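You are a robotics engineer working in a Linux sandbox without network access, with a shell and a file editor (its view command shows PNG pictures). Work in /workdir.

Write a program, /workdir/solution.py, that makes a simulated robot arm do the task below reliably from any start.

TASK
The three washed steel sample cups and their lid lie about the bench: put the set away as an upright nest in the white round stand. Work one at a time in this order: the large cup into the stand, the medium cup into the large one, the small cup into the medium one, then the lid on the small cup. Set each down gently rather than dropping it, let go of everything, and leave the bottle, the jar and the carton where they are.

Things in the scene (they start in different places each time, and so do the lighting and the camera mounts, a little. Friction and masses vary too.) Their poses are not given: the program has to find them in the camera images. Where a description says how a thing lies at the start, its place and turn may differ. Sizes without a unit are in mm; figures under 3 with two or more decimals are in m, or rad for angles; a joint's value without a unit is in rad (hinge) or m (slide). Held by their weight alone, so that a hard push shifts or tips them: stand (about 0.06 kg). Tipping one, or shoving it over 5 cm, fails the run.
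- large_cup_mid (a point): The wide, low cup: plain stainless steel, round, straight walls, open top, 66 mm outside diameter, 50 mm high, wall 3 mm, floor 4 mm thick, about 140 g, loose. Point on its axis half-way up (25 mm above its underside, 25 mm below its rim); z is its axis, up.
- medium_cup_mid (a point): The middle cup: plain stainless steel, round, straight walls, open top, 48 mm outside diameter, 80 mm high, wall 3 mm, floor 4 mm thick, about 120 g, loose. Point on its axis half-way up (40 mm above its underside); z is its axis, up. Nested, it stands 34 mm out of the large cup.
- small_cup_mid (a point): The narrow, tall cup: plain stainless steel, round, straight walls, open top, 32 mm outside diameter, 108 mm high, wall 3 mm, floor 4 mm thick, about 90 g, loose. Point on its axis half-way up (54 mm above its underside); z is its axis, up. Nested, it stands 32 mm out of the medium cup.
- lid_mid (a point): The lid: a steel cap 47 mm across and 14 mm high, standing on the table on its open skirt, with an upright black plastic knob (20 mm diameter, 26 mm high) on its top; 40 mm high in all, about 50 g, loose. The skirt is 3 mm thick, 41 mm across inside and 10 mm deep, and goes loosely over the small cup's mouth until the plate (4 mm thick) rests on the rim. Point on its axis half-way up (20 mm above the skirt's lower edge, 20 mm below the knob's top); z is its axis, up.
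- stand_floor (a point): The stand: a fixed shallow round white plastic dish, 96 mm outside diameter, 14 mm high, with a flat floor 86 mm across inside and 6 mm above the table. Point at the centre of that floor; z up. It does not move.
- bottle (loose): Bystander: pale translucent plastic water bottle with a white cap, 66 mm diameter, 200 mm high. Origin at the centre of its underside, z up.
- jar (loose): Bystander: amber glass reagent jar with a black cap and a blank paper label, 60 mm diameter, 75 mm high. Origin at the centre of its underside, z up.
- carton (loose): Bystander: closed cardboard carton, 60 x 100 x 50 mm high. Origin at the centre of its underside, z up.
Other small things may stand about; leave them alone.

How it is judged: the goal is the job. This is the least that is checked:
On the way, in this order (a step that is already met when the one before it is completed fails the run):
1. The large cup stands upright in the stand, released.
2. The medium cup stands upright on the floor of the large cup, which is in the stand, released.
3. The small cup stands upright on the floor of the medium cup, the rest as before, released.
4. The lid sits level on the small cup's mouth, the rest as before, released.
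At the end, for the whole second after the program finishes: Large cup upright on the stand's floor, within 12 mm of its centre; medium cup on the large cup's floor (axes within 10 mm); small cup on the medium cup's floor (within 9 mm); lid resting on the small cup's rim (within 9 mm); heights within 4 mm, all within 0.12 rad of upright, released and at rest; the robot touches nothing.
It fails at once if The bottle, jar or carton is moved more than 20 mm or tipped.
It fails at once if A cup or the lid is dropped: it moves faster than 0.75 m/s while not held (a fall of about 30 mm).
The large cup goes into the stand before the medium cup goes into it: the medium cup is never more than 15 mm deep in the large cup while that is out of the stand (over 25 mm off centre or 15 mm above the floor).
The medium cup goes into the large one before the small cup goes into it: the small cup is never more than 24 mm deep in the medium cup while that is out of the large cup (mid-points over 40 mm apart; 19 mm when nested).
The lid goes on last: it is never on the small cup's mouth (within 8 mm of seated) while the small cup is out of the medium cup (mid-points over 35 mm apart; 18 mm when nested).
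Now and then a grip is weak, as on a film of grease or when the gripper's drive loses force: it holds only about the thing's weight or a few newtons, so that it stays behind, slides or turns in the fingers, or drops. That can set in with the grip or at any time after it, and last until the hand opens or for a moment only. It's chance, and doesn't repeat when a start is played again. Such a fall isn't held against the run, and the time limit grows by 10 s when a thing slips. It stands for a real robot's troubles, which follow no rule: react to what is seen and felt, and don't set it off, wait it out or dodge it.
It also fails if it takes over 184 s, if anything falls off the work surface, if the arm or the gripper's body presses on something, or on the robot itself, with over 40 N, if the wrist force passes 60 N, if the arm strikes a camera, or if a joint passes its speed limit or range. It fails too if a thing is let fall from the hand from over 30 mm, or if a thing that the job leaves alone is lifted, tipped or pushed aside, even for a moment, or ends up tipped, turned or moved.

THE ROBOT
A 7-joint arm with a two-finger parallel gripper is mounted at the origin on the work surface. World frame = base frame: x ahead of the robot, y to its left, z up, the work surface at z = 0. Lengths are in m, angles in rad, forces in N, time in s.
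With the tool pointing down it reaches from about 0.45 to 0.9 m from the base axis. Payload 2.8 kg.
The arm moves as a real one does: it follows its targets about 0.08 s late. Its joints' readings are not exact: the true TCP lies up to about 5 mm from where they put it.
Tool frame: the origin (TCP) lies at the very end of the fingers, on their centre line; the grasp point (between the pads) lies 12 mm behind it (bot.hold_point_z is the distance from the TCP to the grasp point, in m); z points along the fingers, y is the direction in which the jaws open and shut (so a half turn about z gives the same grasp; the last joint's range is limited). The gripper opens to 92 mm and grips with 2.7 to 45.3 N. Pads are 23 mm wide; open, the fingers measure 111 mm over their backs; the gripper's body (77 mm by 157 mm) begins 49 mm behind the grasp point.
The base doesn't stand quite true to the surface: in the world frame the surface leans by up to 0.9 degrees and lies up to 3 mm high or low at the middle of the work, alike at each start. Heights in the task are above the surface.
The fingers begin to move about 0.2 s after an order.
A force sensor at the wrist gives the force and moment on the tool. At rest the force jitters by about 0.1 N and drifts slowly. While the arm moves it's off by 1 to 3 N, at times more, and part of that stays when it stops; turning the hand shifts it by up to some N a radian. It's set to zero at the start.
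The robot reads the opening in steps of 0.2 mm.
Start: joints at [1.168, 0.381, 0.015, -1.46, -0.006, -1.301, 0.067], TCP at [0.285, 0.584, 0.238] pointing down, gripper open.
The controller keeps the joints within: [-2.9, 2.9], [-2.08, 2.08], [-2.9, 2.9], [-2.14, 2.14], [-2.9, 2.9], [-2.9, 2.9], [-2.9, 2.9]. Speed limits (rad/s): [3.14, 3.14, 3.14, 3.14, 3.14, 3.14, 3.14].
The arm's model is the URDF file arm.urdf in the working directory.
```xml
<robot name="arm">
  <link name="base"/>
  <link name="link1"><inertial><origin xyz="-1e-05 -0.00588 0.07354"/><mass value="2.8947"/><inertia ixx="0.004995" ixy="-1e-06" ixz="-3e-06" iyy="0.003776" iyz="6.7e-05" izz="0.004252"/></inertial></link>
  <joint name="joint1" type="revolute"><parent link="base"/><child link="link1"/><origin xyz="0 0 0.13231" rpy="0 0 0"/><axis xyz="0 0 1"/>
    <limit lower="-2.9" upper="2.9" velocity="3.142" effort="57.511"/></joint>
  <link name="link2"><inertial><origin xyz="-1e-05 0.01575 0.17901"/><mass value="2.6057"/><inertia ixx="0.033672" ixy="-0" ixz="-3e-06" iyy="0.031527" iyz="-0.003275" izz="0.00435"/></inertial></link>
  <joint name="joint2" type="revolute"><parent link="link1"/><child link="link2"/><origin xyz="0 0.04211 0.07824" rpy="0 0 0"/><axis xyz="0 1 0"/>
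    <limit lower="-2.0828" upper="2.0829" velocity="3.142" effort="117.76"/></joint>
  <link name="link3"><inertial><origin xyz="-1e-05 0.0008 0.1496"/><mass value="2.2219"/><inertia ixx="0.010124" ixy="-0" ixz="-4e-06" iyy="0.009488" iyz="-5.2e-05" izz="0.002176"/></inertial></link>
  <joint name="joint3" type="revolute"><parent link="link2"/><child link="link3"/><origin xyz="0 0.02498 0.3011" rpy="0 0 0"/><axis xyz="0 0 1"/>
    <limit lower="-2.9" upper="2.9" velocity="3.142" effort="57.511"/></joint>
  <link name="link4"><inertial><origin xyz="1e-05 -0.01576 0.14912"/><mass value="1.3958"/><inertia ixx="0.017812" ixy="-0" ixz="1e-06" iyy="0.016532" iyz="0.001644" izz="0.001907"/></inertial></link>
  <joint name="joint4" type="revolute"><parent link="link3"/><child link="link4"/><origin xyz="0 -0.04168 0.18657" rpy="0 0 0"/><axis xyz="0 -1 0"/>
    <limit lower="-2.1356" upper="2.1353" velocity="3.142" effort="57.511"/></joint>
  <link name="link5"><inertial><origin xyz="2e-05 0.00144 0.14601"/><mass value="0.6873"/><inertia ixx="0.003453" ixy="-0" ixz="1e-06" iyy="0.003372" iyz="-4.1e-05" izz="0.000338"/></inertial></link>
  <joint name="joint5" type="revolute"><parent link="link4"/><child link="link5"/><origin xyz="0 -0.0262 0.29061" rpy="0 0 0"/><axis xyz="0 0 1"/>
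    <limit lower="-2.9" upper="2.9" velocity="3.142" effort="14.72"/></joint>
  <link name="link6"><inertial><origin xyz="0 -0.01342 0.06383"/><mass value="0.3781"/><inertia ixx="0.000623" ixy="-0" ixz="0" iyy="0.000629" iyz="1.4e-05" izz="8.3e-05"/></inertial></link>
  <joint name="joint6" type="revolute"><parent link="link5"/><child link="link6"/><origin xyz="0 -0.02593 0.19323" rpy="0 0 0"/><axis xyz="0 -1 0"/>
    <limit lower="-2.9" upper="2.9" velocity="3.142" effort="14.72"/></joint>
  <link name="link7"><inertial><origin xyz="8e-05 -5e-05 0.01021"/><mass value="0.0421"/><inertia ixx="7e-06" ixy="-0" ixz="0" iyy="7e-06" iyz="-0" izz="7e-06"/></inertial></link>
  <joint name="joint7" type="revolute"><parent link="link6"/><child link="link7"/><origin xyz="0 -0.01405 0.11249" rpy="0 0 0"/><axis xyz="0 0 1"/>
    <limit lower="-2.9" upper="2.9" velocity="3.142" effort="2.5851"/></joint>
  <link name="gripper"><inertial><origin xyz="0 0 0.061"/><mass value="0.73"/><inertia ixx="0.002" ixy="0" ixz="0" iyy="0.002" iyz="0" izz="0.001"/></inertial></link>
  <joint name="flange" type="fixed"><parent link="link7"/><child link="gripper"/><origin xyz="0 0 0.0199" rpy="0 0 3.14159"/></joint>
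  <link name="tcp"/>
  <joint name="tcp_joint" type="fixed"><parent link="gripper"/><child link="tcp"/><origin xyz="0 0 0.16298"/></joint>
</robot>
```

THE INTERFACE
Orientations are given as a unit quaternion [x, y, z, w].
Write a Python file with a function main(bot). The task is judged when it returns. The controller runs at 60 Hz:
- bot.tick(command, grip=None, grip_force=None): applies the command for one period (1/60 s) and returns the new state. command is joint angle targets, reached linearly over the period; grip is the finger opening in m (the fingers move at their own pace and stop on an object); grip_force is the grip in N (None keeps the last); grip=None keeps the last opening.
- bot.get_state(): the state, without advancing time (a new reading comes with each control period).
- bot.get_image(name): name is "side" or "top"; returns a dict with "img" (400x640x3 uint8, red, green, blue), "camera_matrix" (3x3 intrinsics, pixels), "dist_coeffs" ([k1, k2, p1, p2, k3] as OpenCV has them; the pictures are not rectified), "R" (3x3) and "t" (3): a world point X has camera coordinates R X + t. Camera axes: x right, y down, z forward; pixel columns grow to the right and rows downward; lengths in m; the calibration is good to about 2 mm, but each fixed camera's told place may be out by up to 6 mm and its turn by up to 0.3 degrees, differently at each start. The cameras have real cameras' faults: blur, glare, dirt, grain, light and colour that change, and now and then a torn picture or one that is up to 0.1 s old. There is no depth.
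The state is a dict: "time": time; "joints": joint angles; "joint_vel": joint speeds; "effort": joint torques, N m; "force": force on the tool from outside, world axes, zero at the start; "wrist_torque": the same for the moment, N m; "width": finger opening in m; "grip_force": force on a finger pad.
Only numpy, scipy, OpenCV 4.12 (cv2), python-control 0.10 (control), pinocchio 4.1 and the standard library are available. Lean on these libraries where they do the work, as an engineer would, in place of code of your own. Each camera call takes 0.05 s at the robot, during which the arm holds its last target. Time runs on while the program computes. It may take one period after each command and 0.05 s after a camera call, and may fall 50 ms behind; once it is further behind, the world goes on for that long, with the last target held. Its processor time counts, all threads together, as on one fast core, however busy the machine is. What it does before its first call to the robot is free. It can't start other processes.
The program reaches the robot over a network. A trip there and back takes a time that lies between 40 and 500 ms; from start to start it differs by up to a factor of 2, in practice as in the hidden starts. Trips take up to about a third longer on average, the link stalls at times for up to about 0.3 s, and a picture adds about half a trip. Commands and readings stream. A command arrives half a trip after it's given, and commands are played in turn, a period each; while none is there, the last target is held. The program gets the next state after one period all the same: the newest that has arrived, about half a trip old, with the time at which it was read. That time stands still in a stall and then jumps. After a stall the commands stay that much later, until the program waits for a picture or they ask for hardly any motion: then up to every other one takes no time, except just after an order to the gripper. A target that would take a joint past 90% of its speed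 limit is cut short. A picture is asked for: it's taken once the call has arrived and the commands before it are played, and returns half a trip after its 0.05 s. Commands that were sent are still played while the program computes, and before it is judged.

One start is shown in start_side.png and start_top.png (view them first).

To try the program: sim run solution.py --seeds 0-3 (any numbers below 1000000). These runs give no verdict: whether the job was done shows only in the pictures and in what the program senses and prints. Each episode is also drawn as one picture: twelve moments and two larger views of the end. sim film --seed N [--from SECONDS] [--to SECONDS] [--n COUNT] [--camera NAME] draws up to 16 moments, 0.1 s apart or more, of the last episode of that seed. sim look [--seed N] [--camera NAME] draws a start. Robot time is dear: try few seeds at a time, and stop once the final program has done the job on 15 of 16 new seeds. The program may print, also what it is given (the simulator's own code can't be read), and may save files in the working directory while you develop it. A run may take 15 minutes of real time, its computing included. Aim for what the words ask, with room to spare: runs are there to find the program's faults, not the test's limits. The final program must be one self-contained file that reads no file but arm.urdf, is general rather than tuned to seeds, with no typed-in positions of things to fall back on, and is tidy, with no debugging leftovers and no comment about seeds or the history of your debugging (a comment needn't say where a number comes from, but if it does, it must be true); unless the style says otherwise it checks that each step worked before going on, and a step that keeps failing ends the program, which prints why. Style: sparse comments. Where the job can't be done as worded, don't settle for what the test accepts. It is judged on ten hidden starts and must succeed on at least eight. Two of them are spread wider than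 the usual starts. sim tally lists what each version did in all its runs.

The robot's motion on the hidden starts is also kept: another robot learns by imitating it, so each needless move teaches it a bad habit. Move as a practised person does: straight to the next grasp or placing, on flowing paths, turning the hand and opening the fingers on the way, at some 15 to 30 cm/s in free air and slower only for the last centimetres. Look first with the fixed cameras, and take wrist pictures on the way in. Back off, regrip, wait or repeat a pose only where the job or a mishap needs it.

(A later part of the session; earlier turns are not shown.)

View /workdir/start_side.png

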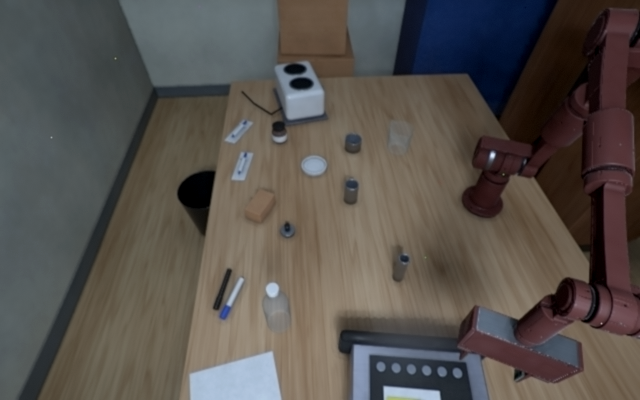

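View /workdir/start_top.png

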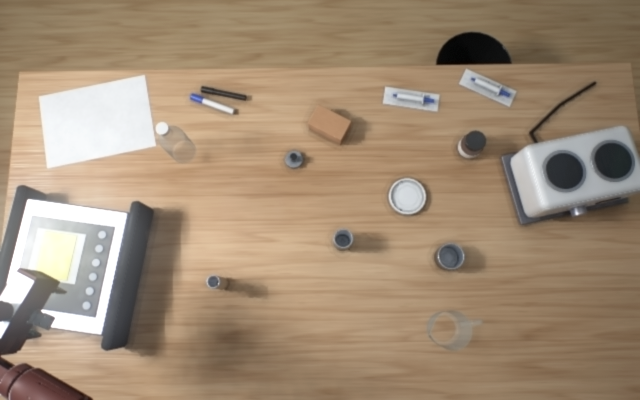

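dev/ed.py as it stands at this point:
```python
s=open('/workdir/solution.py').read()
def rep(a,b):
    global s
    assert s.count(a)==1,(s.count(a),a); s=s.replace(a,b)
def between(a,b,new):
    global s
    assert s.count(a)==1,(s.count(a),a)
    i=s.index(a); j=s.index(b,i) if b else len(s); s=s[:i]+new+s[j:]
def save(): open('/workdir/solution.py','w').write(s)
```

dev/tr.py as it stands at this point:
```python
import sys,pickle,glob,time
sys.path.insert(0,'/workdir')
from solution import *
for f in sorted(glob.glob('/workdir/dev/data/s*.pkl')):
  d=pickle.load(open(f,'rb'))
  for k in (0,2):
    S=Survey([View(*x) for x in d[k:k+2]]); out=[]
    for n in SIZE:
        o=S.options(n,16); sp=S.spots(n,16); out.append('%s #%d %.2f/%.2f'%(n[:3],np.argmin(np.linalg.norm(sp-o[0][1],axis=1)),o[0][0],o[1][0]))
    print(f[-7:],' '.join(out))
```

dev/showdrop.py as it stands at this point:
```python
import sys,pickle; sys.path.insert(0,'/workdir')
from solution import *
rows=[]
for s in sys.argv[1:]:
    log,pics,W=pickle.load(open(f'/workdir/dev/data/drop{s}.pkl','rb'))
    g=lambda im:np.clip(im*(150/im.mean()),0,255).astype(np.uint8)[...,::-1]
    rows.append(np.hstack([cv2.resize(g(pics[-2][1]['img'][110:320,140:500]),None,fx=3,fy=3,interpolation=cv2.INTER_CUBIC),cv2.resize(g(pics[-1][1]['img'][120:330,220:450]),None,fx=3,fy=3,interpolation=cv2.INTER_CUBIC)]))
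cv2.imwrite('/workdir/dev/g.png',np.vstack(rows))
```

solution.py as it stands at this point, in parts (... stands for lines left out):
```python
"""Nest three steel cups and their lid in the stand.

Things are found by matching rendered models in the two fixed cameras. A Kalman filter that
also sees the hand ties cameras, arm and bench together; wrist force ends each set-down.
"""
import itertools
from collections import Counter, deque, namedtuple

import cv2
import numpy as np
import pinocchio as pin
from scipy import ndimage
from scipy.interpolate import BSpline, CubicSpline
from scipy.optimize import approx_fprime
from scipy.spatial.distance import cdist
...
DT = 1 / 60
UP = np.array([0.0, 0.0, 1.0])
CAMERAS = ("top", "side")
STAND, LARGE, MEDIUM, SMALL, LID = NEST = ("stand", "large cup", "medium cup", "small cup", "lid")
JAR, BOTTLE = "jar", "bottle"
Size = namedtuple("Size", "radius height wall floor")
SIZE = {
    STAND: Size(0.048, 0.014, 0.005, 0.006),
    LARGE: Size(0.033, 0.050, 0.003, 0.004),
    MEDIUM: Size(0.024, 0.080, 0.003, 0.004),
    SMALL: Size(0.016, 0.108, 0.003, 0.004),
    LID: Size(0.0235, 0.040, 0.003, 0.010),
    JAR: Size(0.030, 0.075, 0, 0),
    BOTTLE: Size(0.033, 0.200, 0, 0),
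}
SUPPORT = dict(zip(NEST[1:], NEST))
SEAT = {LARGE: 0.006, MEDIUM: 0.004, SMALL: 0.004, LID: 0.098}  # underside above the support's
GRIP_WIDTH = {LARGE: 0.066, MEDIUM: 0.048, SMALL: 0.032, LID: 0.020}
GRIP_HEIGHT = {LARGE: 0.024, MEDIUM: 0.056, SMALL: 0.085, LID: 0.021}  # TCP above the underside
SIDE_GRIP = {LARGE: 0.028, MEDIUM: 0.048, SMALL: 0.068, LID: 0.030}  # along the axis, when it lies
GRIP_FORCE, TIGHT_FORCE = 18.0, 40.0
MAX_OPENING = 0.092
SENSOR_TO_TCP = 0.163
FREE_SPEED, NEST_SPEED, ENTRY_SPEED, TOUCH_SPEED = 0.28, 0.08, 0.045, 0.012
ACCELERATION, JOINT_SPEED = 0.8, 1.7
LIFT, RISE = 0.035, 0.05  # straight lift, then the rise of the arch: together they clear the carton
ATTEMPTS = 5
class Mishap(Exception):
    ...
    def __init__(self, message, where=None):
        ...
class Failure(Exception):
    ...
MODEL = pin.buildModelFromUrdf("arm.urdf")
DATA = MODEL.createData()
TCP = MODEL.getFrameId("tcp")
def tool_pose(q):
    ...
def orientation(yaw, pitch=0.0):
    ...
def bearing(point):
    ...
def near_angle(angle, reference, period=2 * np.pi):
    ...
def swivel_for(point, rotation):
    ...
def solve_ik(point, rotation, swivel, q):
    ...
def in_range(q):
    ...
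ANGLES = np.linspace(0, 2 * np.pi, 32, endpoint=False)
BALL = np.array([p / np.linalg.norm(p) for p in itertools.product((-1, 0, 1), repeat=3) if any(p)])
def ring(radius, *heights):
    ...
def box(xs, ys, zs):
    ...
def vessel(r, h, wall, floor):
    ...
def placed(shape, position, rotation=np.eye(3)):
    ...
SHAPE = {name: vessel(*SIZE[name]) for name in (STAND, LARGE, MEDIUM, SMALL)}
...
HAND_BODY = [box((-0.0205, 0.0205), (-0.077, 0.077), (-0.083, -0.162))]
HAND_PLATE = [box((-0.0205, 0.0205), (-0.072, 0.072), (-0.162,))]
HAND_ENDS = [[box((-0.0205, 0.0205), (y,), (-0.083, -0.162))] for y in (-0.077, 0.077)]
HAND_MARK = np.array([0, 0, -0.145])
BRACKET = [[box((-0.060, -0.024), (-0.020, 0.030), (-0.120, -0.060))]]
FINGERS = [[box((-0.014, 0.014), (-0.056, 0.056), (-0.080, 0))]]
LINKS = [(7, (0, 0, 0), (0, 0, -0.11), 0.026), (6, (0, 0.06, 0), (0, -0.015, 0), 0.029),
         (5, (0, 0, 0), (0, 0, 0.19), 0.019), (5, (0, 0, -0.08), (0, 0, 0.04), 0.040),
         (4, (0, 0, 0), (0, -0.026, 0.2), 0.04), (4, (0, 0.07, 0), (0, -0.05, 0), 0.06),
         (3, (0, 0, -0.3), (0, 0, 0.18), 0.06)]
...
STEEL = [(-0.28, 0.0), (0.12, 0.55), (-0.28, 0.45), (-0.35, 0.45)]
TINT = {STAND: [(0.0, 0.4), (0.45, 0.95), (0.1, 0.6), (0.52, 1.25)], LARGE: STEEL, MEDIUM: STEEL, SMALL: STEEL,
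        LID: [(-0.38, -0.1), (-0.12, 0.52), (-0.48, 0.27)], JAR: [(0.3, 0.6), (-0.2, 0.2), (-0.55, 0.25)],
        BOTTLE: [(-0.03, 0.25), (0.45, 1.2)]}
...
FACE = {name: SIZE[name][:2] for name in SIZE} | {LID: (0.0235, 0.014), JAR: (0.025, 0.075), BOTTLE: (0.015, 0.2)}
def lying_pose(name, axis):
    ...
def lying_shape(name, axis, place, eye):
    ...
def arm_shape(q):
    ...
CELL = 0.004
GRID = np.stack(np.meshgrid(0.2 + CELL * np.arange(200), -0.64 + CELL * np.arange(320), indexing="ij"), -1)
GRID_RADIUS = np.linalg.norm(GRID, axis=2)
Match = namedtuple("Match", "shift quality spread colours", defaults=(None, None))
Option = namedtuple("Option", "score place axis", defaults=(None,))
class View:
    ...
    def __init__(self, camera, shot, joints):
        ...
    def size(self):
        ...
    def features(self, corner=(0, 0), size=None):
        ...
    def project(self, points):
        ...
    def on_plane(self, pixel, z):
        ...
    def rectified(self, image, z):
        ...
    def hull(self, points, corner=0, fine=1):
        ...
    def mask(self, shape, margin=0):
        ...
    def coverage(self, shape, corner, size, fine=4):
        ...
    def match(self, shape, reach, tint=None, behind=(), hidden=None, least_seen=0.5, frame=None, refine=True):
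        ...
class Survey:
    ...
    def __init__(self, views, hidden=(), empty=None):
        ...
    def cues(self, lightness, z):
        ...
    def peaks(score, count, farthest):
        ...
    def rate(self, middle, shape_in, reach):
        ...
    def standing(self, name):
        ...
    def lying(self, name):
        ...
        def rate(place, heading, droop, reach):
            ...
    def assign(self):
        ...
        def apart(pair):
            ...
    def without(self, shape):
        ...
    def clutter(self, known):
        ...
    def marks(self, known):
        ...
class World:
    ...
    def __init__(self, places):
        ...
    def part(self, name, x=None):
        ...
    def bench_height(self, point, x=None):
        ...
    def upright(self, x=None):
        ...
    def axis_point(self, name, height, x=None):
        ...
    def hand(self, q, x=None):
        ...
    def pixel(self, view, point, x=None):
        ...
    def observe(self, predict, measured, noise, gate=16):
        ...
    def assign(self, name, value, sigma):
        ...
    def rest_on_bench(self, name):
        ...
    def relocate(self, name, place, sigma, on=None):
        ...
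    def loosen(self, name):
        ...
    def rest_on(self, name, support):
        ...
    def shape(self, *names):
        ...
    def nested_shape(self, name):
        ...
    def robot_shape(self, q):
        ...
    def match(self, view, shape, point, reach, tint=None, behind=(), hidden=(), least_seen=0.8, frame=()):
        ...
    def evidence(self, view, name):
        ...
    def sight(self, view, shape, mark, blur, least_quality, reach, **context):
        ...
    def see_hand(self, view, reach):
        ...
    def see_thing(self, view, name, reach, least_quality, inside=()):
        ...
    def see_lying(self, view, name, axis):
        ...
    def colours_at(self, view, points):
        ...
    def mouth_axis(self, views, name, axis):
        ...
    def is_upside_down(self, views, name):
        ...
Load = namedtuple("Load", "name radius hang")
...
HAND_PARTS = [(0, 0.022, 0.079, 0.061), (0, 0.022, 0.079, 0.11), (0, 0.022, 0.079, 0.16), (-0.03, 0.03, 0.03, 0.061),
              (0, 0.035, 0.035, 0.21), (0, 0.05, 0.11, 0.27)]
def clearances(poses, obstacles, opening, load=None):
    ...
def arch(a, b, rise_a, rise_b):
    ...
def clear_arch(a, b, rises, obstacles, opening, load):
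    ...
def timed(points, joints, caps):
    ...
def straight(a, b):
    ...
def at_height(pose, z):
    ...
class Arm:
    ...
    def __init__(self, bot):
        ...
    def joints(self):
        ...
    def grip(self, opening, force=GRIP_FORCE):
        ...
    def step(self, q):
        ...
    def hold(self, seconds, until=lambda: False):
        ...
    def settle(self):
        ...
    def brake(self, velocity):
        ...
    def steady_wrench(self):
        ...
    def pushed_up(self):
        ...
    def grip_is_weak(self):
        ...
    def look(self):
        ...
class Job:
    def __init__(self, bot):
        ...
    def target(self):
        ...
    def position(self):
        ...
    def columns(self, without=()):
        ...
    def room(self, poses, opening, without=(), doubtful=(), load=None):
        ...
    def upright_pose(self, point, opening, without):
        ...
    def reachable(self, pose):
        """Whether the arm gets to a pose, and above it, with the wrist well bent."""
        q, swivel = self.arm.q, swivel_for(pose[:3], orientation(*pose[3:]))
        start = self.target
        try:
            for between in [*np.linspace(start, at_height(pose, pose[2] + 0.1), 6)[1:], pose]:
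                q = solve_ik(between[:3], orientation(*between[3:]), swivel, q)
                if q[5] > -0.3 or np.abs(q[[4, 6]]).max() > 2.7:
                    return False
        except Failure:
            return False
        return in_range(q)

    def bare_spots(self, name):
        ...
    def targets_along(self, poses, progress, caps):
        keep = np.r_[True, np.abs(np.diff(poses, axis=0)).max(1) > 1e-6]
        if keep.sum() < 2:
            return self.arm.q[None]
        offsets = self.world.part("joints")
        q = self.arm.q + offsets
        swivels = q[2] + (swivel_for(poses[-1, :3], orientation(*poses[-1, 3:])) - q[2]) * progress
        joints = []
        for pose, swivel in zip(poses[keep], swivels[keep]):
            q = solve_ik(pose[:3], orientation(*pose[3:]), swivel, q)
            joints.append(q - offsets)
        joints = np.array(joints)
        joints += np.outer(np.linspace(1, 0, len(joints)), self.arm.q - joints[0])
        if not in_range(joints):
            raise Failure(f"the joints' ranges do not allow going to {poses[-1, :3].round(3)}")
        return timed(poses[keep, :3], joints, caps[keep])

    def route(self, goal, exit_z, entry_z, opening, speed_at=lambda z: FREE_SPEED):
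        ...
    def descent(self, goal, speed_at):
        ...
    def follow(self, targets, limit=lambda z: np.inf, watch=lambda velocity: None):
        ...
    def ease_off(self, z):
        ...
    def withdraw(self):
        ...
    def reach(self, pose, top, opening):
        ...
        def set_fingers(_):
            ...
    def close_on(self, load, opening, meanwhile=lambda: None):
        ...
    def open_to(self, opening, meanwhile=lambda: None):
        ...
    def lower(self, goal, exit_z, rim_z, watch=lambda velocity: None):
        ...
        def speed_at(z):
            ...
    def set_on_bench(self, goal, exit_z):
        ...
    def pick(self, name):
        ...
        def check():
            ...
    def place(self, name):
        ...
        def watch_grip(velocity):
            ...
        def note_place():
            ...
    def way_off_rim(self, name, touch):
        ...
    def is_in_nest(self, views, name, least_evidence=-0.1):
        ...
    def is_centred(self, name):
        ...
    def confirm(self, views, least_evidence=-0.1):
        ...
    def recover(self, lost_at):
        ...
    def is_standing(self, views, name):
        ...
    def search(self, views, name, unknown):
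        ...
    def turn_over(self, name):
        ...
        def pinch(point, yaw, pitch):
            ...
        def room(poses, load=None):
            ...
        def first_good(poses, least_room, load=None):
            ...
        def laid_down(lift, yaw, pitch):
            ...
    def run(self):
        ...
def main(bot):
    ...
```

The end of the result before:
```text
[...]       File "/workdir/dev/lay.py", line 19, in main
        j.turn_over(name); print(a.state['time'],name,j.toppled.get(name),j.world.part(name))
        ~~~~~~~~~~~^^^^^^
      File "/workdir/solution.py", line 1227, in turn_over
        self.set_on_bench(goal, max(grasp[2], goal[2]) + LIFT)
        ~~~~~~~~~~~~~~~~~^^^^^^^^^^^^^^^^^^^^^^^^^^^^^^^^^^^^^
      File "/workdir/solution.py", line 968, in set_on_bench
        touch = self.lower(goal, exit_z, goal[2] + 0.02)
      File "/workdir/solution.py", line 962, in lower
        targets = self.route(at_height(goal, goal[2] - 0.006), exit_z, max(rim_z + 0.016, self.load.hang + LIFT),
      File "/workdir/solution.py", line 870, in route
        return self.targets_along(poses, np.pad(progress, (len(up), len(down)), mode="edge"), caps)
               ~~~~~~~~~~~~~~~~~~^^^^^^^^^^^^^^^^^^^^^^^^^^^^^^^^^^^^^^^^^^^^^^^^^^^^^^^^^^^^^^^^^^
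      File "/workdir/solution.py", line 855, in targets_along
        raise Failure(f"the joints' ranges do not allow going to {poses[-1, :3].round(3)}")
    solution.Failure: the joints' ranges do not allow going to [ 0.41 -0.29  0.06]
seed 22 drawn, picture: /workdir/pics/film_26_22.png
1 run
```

```bash
cd /workdir; wc -l solution.py; python - <<'E'
import sys; sys.path.insert(0,'dev')
from ed import *
rep('''        swivels = q[2] + (swivel_for(poses[-1, :3], orientation(*poses[-1, 3:])) - q[2]) * progress
''','''        needed = np.array([swivel_for(pose[:3], orientation(*pose[3:])) for pose in poses])
        swivels, bulge = q[2] + (needed[-1] - q[2]) * progress, 4 * progress * (1 - progress)
        swivels -= bulge * np.max(((swivels - needed - 0.1) / bulge.clip(0.3))[(bulge > 0) & (needed < 0)], initial=0)
''')
rep("if q[5] > -0.3 or","if swivel < -0.9 * (pose[4] != 0) - 1.5 * (pose[4] == 0) or q[5] > -0.3 or")
rep("if swivel < -0.9 * (pose[4] != 0) - 1.5 * (pose[4] == 0) or q[5]","if swivel < -0.8 or q[5]")
save()
E
cat > dev/fake.py <<'E'
import sys,pickle,glob,copy,collections,traceback; sys.path.insert(0,'/workdir')
import solution as S
from solution import *
np.set_printoptions(precision=2,suppress=True,linewidth=200)
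Q0=np.array([1.168, 0.381, 0.015, -1.46, -0.006, -1.301, 0.067])
class Fake:
    def __init__(s,d): s.d=dict(d[:2]); s.q=Q0.copy(); s.t=0; s.w=.092; s.obj=.066; s.Q=[]
    def get_state(s): return dict(time=s.t,joints=s.q,joint_vel=np.zeros(7),force=np.zeros(3),wrist_torque=np.zeros(3),width=max(s.w,s.obj) if s.w==0 else s.w,grip_force=18.*(s.w==0))
    def tick(s,q,grip=None,grip_force=None):
        s.q=np.array(q); s.t+=DT; s.Q.append(s.q)
        if grip is not None: s.w=grip
        return s.get_state()
    def get_image(s,n): return s.d[n]
jobs=[Job(Fake(pickle.load(open(f,'rb')))) for f in sorted(glob.glob('/workdir/dev/data/s*.pkl'))]
World.see_hand=lambda *a:None; Job.confirm=lambda *a:None; Arm.look=lambda s:[]
rng=np.random.default_rng(int(sys.argv[2]) if len(sys.argv)>2 else 0); res=collections.Counter()
def stats(b):
    Q=np.array(b.Q); return np.abs(np.diff(Q,axis=0)).max()*60, np.abs(np.diff(Q,2,axis=0)).max()*3600
def free(j,name,rad,rr=(.42,.76),gap=.035):
    while True:
        r,a=rng.uniform(*rr),rng.uniform(-.8,.8); p=r*np.array([np.cos(a),np.sin(a)]); c=j.columns([name])
        if -.40<p[1]<.37 and (np.linalg.norm(c[:,:2]-p,axis=1)-c[:,2]-rad).min()>gap: return p
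if sys.argv[1]=='turn':
    def rec(self,_):
        self.withdraw(); d=np.clip(bearing(self.target)-.6,-1.3,1.2); self.follow(self.route(np.array([.5*np.cos(d),.5*np.sin(d),.26,d,0]),0,0,self.arm.opening))
    Job.recover=rec; V=[]
    for k in range(120):
        j=copy.deepcopy(jobs[k%len(jobs)]); b=j.arm.bot; name=[MEDIUM,SMALL,SMALL,LID,MEDIUM,LARGE][k%6]; b.obj=GRIP_WIDTH[name]
        for n in NEST[1:NEST.index(name)]: j.world.relocate(n,j.world.part(STAND)[:2],.001,SUPPORT[n]); j.nested.append(n)
        p=free(j,name,.055,(.44,.72),.005); j.world.relocate(name,p,.001); h=rng.uniform(0,2*np.pi); j.toppled[name]=(np.array([np.cos(h),np.sin(h),0]),True)
        d=bearing(p)-.6; j.follow(j.route(np.array([.5*np.cos(d),.5*np.sin(d),.26,d,0]),0,0,.09))
        try:
            for step in range(4):
                j.turn_over(name)
                if name not in j.toppled: break
                j.toppled[name]=(j.toppled[name][0]*rng.choice([-1,1]),True)
            else: step='stuck'; print(k,'stuck',p,j.world.part(name))
            res[step]+=1; V.append(stats(b))
        except Failure as e: res['fail']+=1; print(k,name,p,round(h,1),step,e,traceback.extract_tb(e.__traceback__)[2].name)
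    print(res,np.max(V,0))
else:
    V=[]
    for k in range(80):
        j=copy.deepcopy(jobs[k%len(jobs)]); b=j.arm.bot; worst=1
        for n in NEST: j.world.relocate(n,free(j,n,SIZE[n].radius,(.40,.8)),.001)
        try:
            for n in NEST[1:]:
                b.obj=GRIP_WIDTH[n]
                for f in (j.pick,j.place):
                    i=len(b.Q); cols=j.columns([n]+(j.nested if f==j.place else [])); f(n); P=[]
                    for q in b.Q[i::4]:
                        M=j.world.hand(q); P.append(np.r_[M.translation,np.arctan2(M.rotation[0,1],-M.rotation[1,1]),0])
                    if f==j.pick: cols=j.columns([n]+j.nested)
                    if len(cols): worst=min(worst,clearances(np.array(P),cols,GRIP_WIDTH[n]+.028).min())
            V.append((*stats(b),b.t,-worst)); res['ok']+=1
        except Failure as e: res['fail']+=1; print(k,n,e,j.world.part(n))
    print(res,np.max(V,0).round(3).tolist(),np.sort(np.array(V)[:,3])[-8:]*-1e3)
E
export OMP_NUM_THREADS=1 OPENBLAS_NUM_THREADS=1; python dev/fake.py turn > dev/o1 2>&1 & python dev/fake.py nom > dev/o2 2>&1 &
cat > dev/cue.py <<'E'
import sys,pickle,glob; sys.path.insert(0,'/workdir')
from solution import *
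np.set_printoptions(precision=2,suppress=True,linewidth=200)
T=[]
def show(v,p):
    im=cv2.getRectSubPix(v.img,(45,45),tuple(v.project(p)[0].round()))[...,::-1]; return cv2.resize(np.clip(im*(150/im.mean()),0,255).astype(np.uint8),None,fx=4,fy=4,interpolation=cv2.INTER_CUBIC)
def lying(tag,W,vs,n,ax,truth):
    W.cue=None; r=W.mouth_axis(vs,n,ax); c=W.cue
    print(tag,n,truth,None if c is None else (round(float(c[0,0]-c[1:,0].mean()),2),c[0,:2],c[1:,:2].mean(0))); T.append(np.vstack([show(v,W.part(n)+UP*.02) for v in vs]))
def top(tag,W,vs,n):
    W.is_upside_down(vs,n); return [None if c is None else np.r_[c[:,:2].mean(0),c[:,0].std(),c[:,0].min()] for c in W.cue]
for f in sorted(glob.glob('/workdir/dev/data/lay*.pkl')):
    for n,t,vs,W in pickle.load(open(f,'rb')):
        if t: lying(f[-9:],W,vs,n,t[0],'bottom' if t[0][1]>0 else 'mouth')
        else: print('INVERTED',n,top(f,W,vs,n)); T.append(np.vstack([show(v,W.part(n)+UP*.05) for v in vs]))
for f,i,n,p,ax,truth in (('inv4',10,MEDIUM,(.696,.067),(.63,.78),'mouth'),('inv4',24,SMALL,(.665,-.08),(0,1),'mouth'),('drop4',-2,MEDIUM,(.67,-.01),(.05,1),'mouth'),('drop23',-2,SMALL,(.62,-.06),(0,1),'bottom')):
    pics=pickle.load(open(f'/workdir/dev/data/{f}.pkl','rb'))[1]; V=lambda i:[View(a,d,s['joints']) for a,d,s in (pics[i],pics[i+1])]
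    W=World(Survey(V(0)).assign()); [W.see_thing(v,m,5,.25) for m in NEST for v in V(0)]
    W.relocate(n,np.array(p),.012); ax=np.r_[ax,0]/np.linalg.norm(ax); [W.see_lying(v,n,ax) for v in V(i)]; lying(f,W,V(i),n,ax,truth)
R=collections=__import__('collections').defaultdict(list)
for f in sorted(glob.glob('/workdir/dev/data/s*.pkl')):
    vs=[View(*x,np.array([1.168, 0.381, 0.015, -1.46, -0.006, -1.301, 0.067])) for x in pickle.load(open(f,'rb'))[:2]]
    W=World(Survey(vs).assign()); [W.see_thing(v,m,5,.25) for m in NEST for v in vs]
    for n in NEST[1:4]: R[n].append(np.concatenate(top(f,W,vs,n)))
for n in R: print(n); print(np.array(R[n]).T)
T+=[T[0]*0]*(-len(T)%10)
cv2.imwrite('/workdir/dev/g.png',np.vstack([np.hstack(T[i:i+10]) for i in range(0,len(T),10)]))
E
python dev/cue.py; wait; cat dev/o1 dev/o2
```

View /workdir/dev/g.png

```text
1262 solution.py
/lay1.pkl small cup mouth (0.04, array([0.52, 0.04], dtype=float32), array([0.47, 0.07], dtype=float32))
/lay1.pkl small cup mouth (0.0, array([0.54, 0.05], dtype=float32), array([0.53, 0.12], dtype=float32))
INVERTED small cup [array([0.9 , 1.1 , 0.02, 0.88], dtype=float32), array([0.71, 0.5 , 0.04, 0.67], dtype=float32)]
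/lay1.pkl medium cup bottom (-0.11, array([ 0.51, -0.09], dtype=float32), array([0.62, 0.01], dtype=float32))
INVERTED medium cup [array([1.07, 1.31, 0.02, 1.05], dtype=float32), array([0.71, 0.69, 0.01, 0.7 ], dtype=float32)]
lay13.pkl small cup mouth (0.3, array([0.67, 0.29], dtype=float32), array([0.38, 0.06], dtype=float32))
lay22.pkl small cup mouth (0.33, array([0.65, 0.28], dtype=float32), array([0.32, 0.04], dtype=float32))
inv4 medium cup mouth None
inv4 small cup mouth (0.56, array([0.86, 0.5 ], dtype=float32), array([ 0.3 , -0.31], dtype=float32))
drop4 medium cup mouth (0.55, array([0.84, 0.77], dtype=float32), array([ 0.29, -0.03], dtype=float32))
drop23 small cup bottom (-0.03, array([ 0.53, -0.15], dtype=float32), array([ 0.56, -0.06], dtype=float32))
large cup
[[0.63 0.39 0.5  0.73 0.56 0.72 0.7  0.55 0.56 0.75 0.65 0.57 0.15]
 [0.69 0.63 0.64 0.51 0.61 0.73 0.58 0.56 0.73 0.82 0.78 0.67 0.47]
 [0.08 0.11 0.08 0.04 0.1  0.07 0.08 0.09 0.07 0.09 0.24 0.08 0.12]
 [0.51 0.24 0.33 0.66 0.43 0.61 0.57 0.43 0.43 0.63 0.42 0.43 0.  ]
 [0.67 0.53 0.7  0.65 0.72 0.64 0.55 0.65 0.56 0.77 0.85 0.49 0.7 ]
 [0.77 0.57 0.96 0.67 0.92 0.65 0.48 0.68 0.66 0.73 1.04 0.61 0.87]
 [0.1  0.04 0.11 0.1  0.12 0.06 0.02 0.09 0.11 0.02 0.18 0.14 0.09]
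 [0.47 0.46 0.46 0.5  0.46 0.5  0.52 0.49 0.41 0.74 0.64 0.3  0.53]]
medium cup
[[0.71 0.37 0.55 0.92 0.51 0.66 0.47 0.58 0.45 0.77 0.45 0.51 0.2 ]
 [0.78 0.57 0.74 0.66 0.56 0.7  0.54 0.61 0.59 0.83 0.55 0.65 0.66]
 [0.28 0.08 0.14 0.18 0.14 0.26 0.19 0.14 0.19 0.21 0.07 0.16 0.19]
 [0.32 0.23 0.33 0.69 0.34 0.26 0.22 0.35 0.18 0.5  0.37 0.24 0.  ]
 [0.81 0.39 0.37 0.77 0.55 0.71 0.54 0.73 0.38 0.49 0.46 0.31 0.51]
 [0.95 0.43 0.3  0.8  0.67 0.56 0.54 0.77 0.26 0.39 0.5  0.12 0.43]
 [0.01 0.03 0.06 0.02 0.02 0.04 0.03 0.01 0.06 0.04 0.02 0.07 0.05]
 [0.79 0.34 0.31 0.73 0.52 0.65 0.48 0.72 0.34 0.43 0.44 0.23 0.46]]
small cup
[[ 0.57  0.38  0.51  0.7   0.67  0.64  0.62  0.53  0.6   0.57  0.6   0.42  0.32]
 [ 0.57  0.42  0.58  0.54  0.67  0.59  0.64  0.49  0.7   0.54  0.65  0.35  0.79]
 [ 0.02  0.03  0.08  0.06  0.05  0.02  0.06  0.15  0.04  0.03  0.03  0.03  0.08]
 [ 0.53  0.32  0.31  0.62  0.6   0.61  0.45  0.29  0.54  0.52  0.55  0.37  0.18]
 [ 0.49  0.32  0.38  0.6   0.44  0.48  0.35  0.5   0.37  0.47  0.42  0.32  0.52]
 [ 0.39  0.19 -0.02  0.46  0.33  0.15  0.19  0.23  0.31  0.32  0.34  0.04  0.35]
 [ 0.06  0.04  0.1   0.09  0.15  0.16  0.06  0.08  0.04  0.03  0.1   0.07  0.08]
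 [ 0.44  0.28  0.28  0.52  0.23  0.29  0.27  0.4   0.31  0.43  0.34  0.23  0.43]]
Counter({1: 66, 0: 50, 2: 3, 3: 1}) [ 1.72 13.53]
Counter({'ok': 80}) [1.705, 14.278, 41.167, -0.02] [23.   22.82 22.38 22.17 21.84 20.91 20.25 19.53]
```

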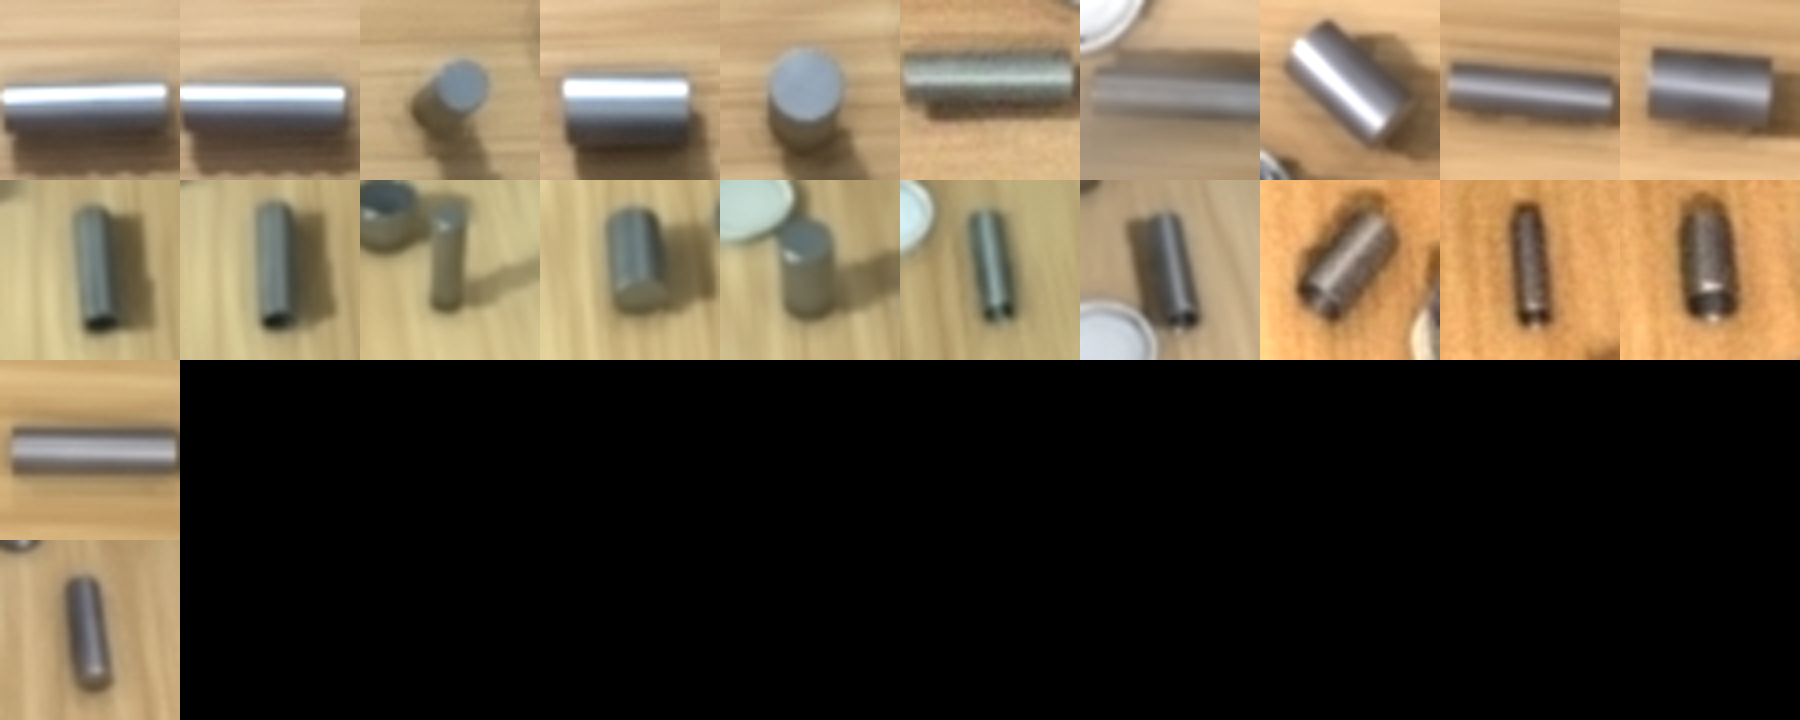

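```bash
cd /workdir; export OMP_NUM_THREADS=1 OPENBLAS_NUM_THREADS=1; python - <<'E'
s=open('dev/cue.py').read()
i=s.index('def lying(');j=s.index('for f in sorted(glob.glob(\'/workdir/dev/data/lay')
s=s[:i]+'''def lying(tag,W,vs,n,ax,truth):
    r,h=SIZE[n][:2]; v=vs[1]; mid=W.axis_point(n,r); ax=ax*np.sign(ax@(v.eye-mid))
    pts=[mid+ax*(h/2+d)+r*(np.cross(UP,ax)*a+UP*b) for d in (-.004,0,.004) for a in (-.5,0,.5) for b in (-.4,0,.4)]
    body=[mid+ax*h*d+r*UP for d in (-.2,0,.2)]
    c=W.colours_at(v,pts+body)
    print(tag,n,truth,round(float(ax@(v.eye-mid)/np.linalg.norm(v.eye-mid)),2),None if c is None else (np.sort(c[:27,0])[:3],c[27:,0].mean().round(2)))
def top(tag,W,vs,n):
    out=[]
    for v in vs:
        m=W.match(v,W.shape(n),W.part(n),2,TINT[n]); c=m.colours/m.colours[0,0]; out.append(np.array([c[4,0]-c[5,0],c[4,0]-c[6,0],m.quality]))
    return out
'''+s[j:]
s=s.replace("R=collections=","""pics=pickle.load(open('/workdir/dev/data/inv4.pkl','rb'))[1]; V=lambda i:[View(a,d,s['joints']) for a,d,s in (pics[i],pics[i+1])]
W=World(Survey(V(0)).assign()); [W.see_thing(v,m,5,.25) for m in NEST for v in V(0)]
o=Survey(V(26),W.robot_shape(V(26)[0].joints)).standing(SMALL); print(o[:2]); W.relocate(SMALL,o[0].place,.01); W.see_thing(V(26)[1],SMALL,5,.2)
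m=W.match(V(26)[1],W.shape(SMALL),W.part(SMALL),3,TINT[SMALL]); print('INV',m and m.colours/m.colours[0,0])
R=collections=""")
open('dev/cue.py','w').write(s)
E
python dev/cue.py
```

```text
/lay1.pkl small cup mouth 0.6 (array([0.21, 0.21, 0.22], dtype=float32), np.float32(0.78))
/lay1.pkl small cup mouth 0.59 (array([0.22, 0.23, 0.23], dtype=float32), np.float32(0.79))
INVERTED small cup [array([-0.11,  0.01,  0.75]), array([-0.19, -0.35,  0.49])]
/lay1.pkl medium cup bottom 0.63 (array([0.49, 0.5 , 0.5 ], dtype=float32), np.float32(0.72))
INVERTED medium cup [array([-0.15, -0.27,  0.71]), array([ 0.03, -0.21,  0.6 ])]
lay13.pkl small cup mouth 0.66 (array([0.33, 0.34, 0.35], dtype=float32), np.float32(0.98))
lay22.pkl small cup mouth 0.63 (array([0.27, 0.27, 0.27], dtype=float32), np.float32(0.83))
inv4 medium cup mouth 0.42 (array([0.29, 0.33, 0.36], dtype=float32), np.float32(0.87))
inv4 small cup mouth 0.65 (array([0.26, 0.26, 0.27], dtype=float32), np.float32(0.72))
drop4 medium cup mouth 0.62 (array([0.24, 0.24, 0.24], dtype=float32), np.float32(0.77))
drop23 small cup bottom 0.65 (array([0.51, 0.52, 0.52], dtype=float32), np.float32(0.71))
[Option(score=np.float64(0.6067393469797386), place=array([ 0.46, -0.28]), axis=None), Option(score=np.float64(0.32801608324523013), place=array([0.51, 0.5 ]), axis=None)]
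INV [[ 1.    0.15  0.05]
 [ 0.22  0.22  0.09]
 [ 0.08 -0.02 -0.02]
 [-0.44 -0.22  0.02]
 [-0.34 -0.04  0.09]
 [-0.47 -0.05  0.03]
 [ 0.    0.    0.  ]]
large cup
[[ 0.5   0.63  0.73  0.42  0.81  0.22  0.2   0.45  0.28  0.42  1.39  0.49  0.89]
 [ 0.63  0.66  0.65  0.53  0.78  0.34  0.35  0.54  0.43  0.57  1.36  0.52  1.29]
 [ 0.8   0.8   0.76  0.67  0.71  0.68  0.76  0.8   0.71  0.75  0.54  0.74  0.52]
 [ 0.31  0.34  0.39  0.31  0.46  0.03  0.11  0.45  0.52  0.28  0.27  0.39  0.44]
 [ 0.5   0.18  0.45  0.54  0.39 -0.1  -0.11  0.64  0.7  -0.06  0.09  0.65  0.65]
 [ 0.72  0.67  0.74  0.67  0.71  0.63  0.7   0.68  0.68  0.76  0.64  0.52  0.73]]
medium cup
[[ 0.52  0.84  0.51  0.5   0.67  0.72  0.34  0.71  0.55  0.31  0.52  0.68  1.11]
 [ 1.02  0.95  0.84  0.89  0.95  1.31  0.76  0.99  0.91  0.73  0.81  1.07  1.71]
 [ 0.65  0.8   0.78  0.64  0.78  0.67  0.75  0.76  0.65  0.8   0.76  0.72  0.53]
 [ 0.37  0.75  0.51  0.37  0.56  0.59  0.41  0.22  0.43  0.83  0.48  0.55  0.66]
 [-0.35  0.13 -0.15 -0.27  0.21  0.26  0.02 -0.86 -0.2   0.23 -0.01 -0.11  0.16]
 [ 0.68  0.64  0.51  0.63  0.7   0.5   0.61  0.64  0.6   0.7   0.65  0.42  0.65]]
small cup
[[ 0.71  0.81  0.43  0.44  0.24  0.23  0.46  0.45  0.54  0.55  0.51  0.94  0.94]
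 [ 0.3   0.15  0.63  0.13 -0.09  0.34  0.65  0.78 -0.47  0.12  1.08  0.32  0.27]
 [ 0.75  0.71  0.77  0.72  0.73  0.75  0.72  0.76  0.58  0.68  0.69  0.64  0.53]
 [ 0.34  0.77  0.68  0.5   1.12  0.92  1.01  0.6   0.91  0.81  0.89  0.82  0.68]
 [-0.2  -0.01 -0.03  0.11  0.34  0.19  0.29  0.04  0.3   0.22  0.31  0.19  0.15]
 [ 0.37  0.55  0.54  0.51  0.39  0.47  0.48  0.5   0.56  0.65  0.55  0.38  0.54]]
```

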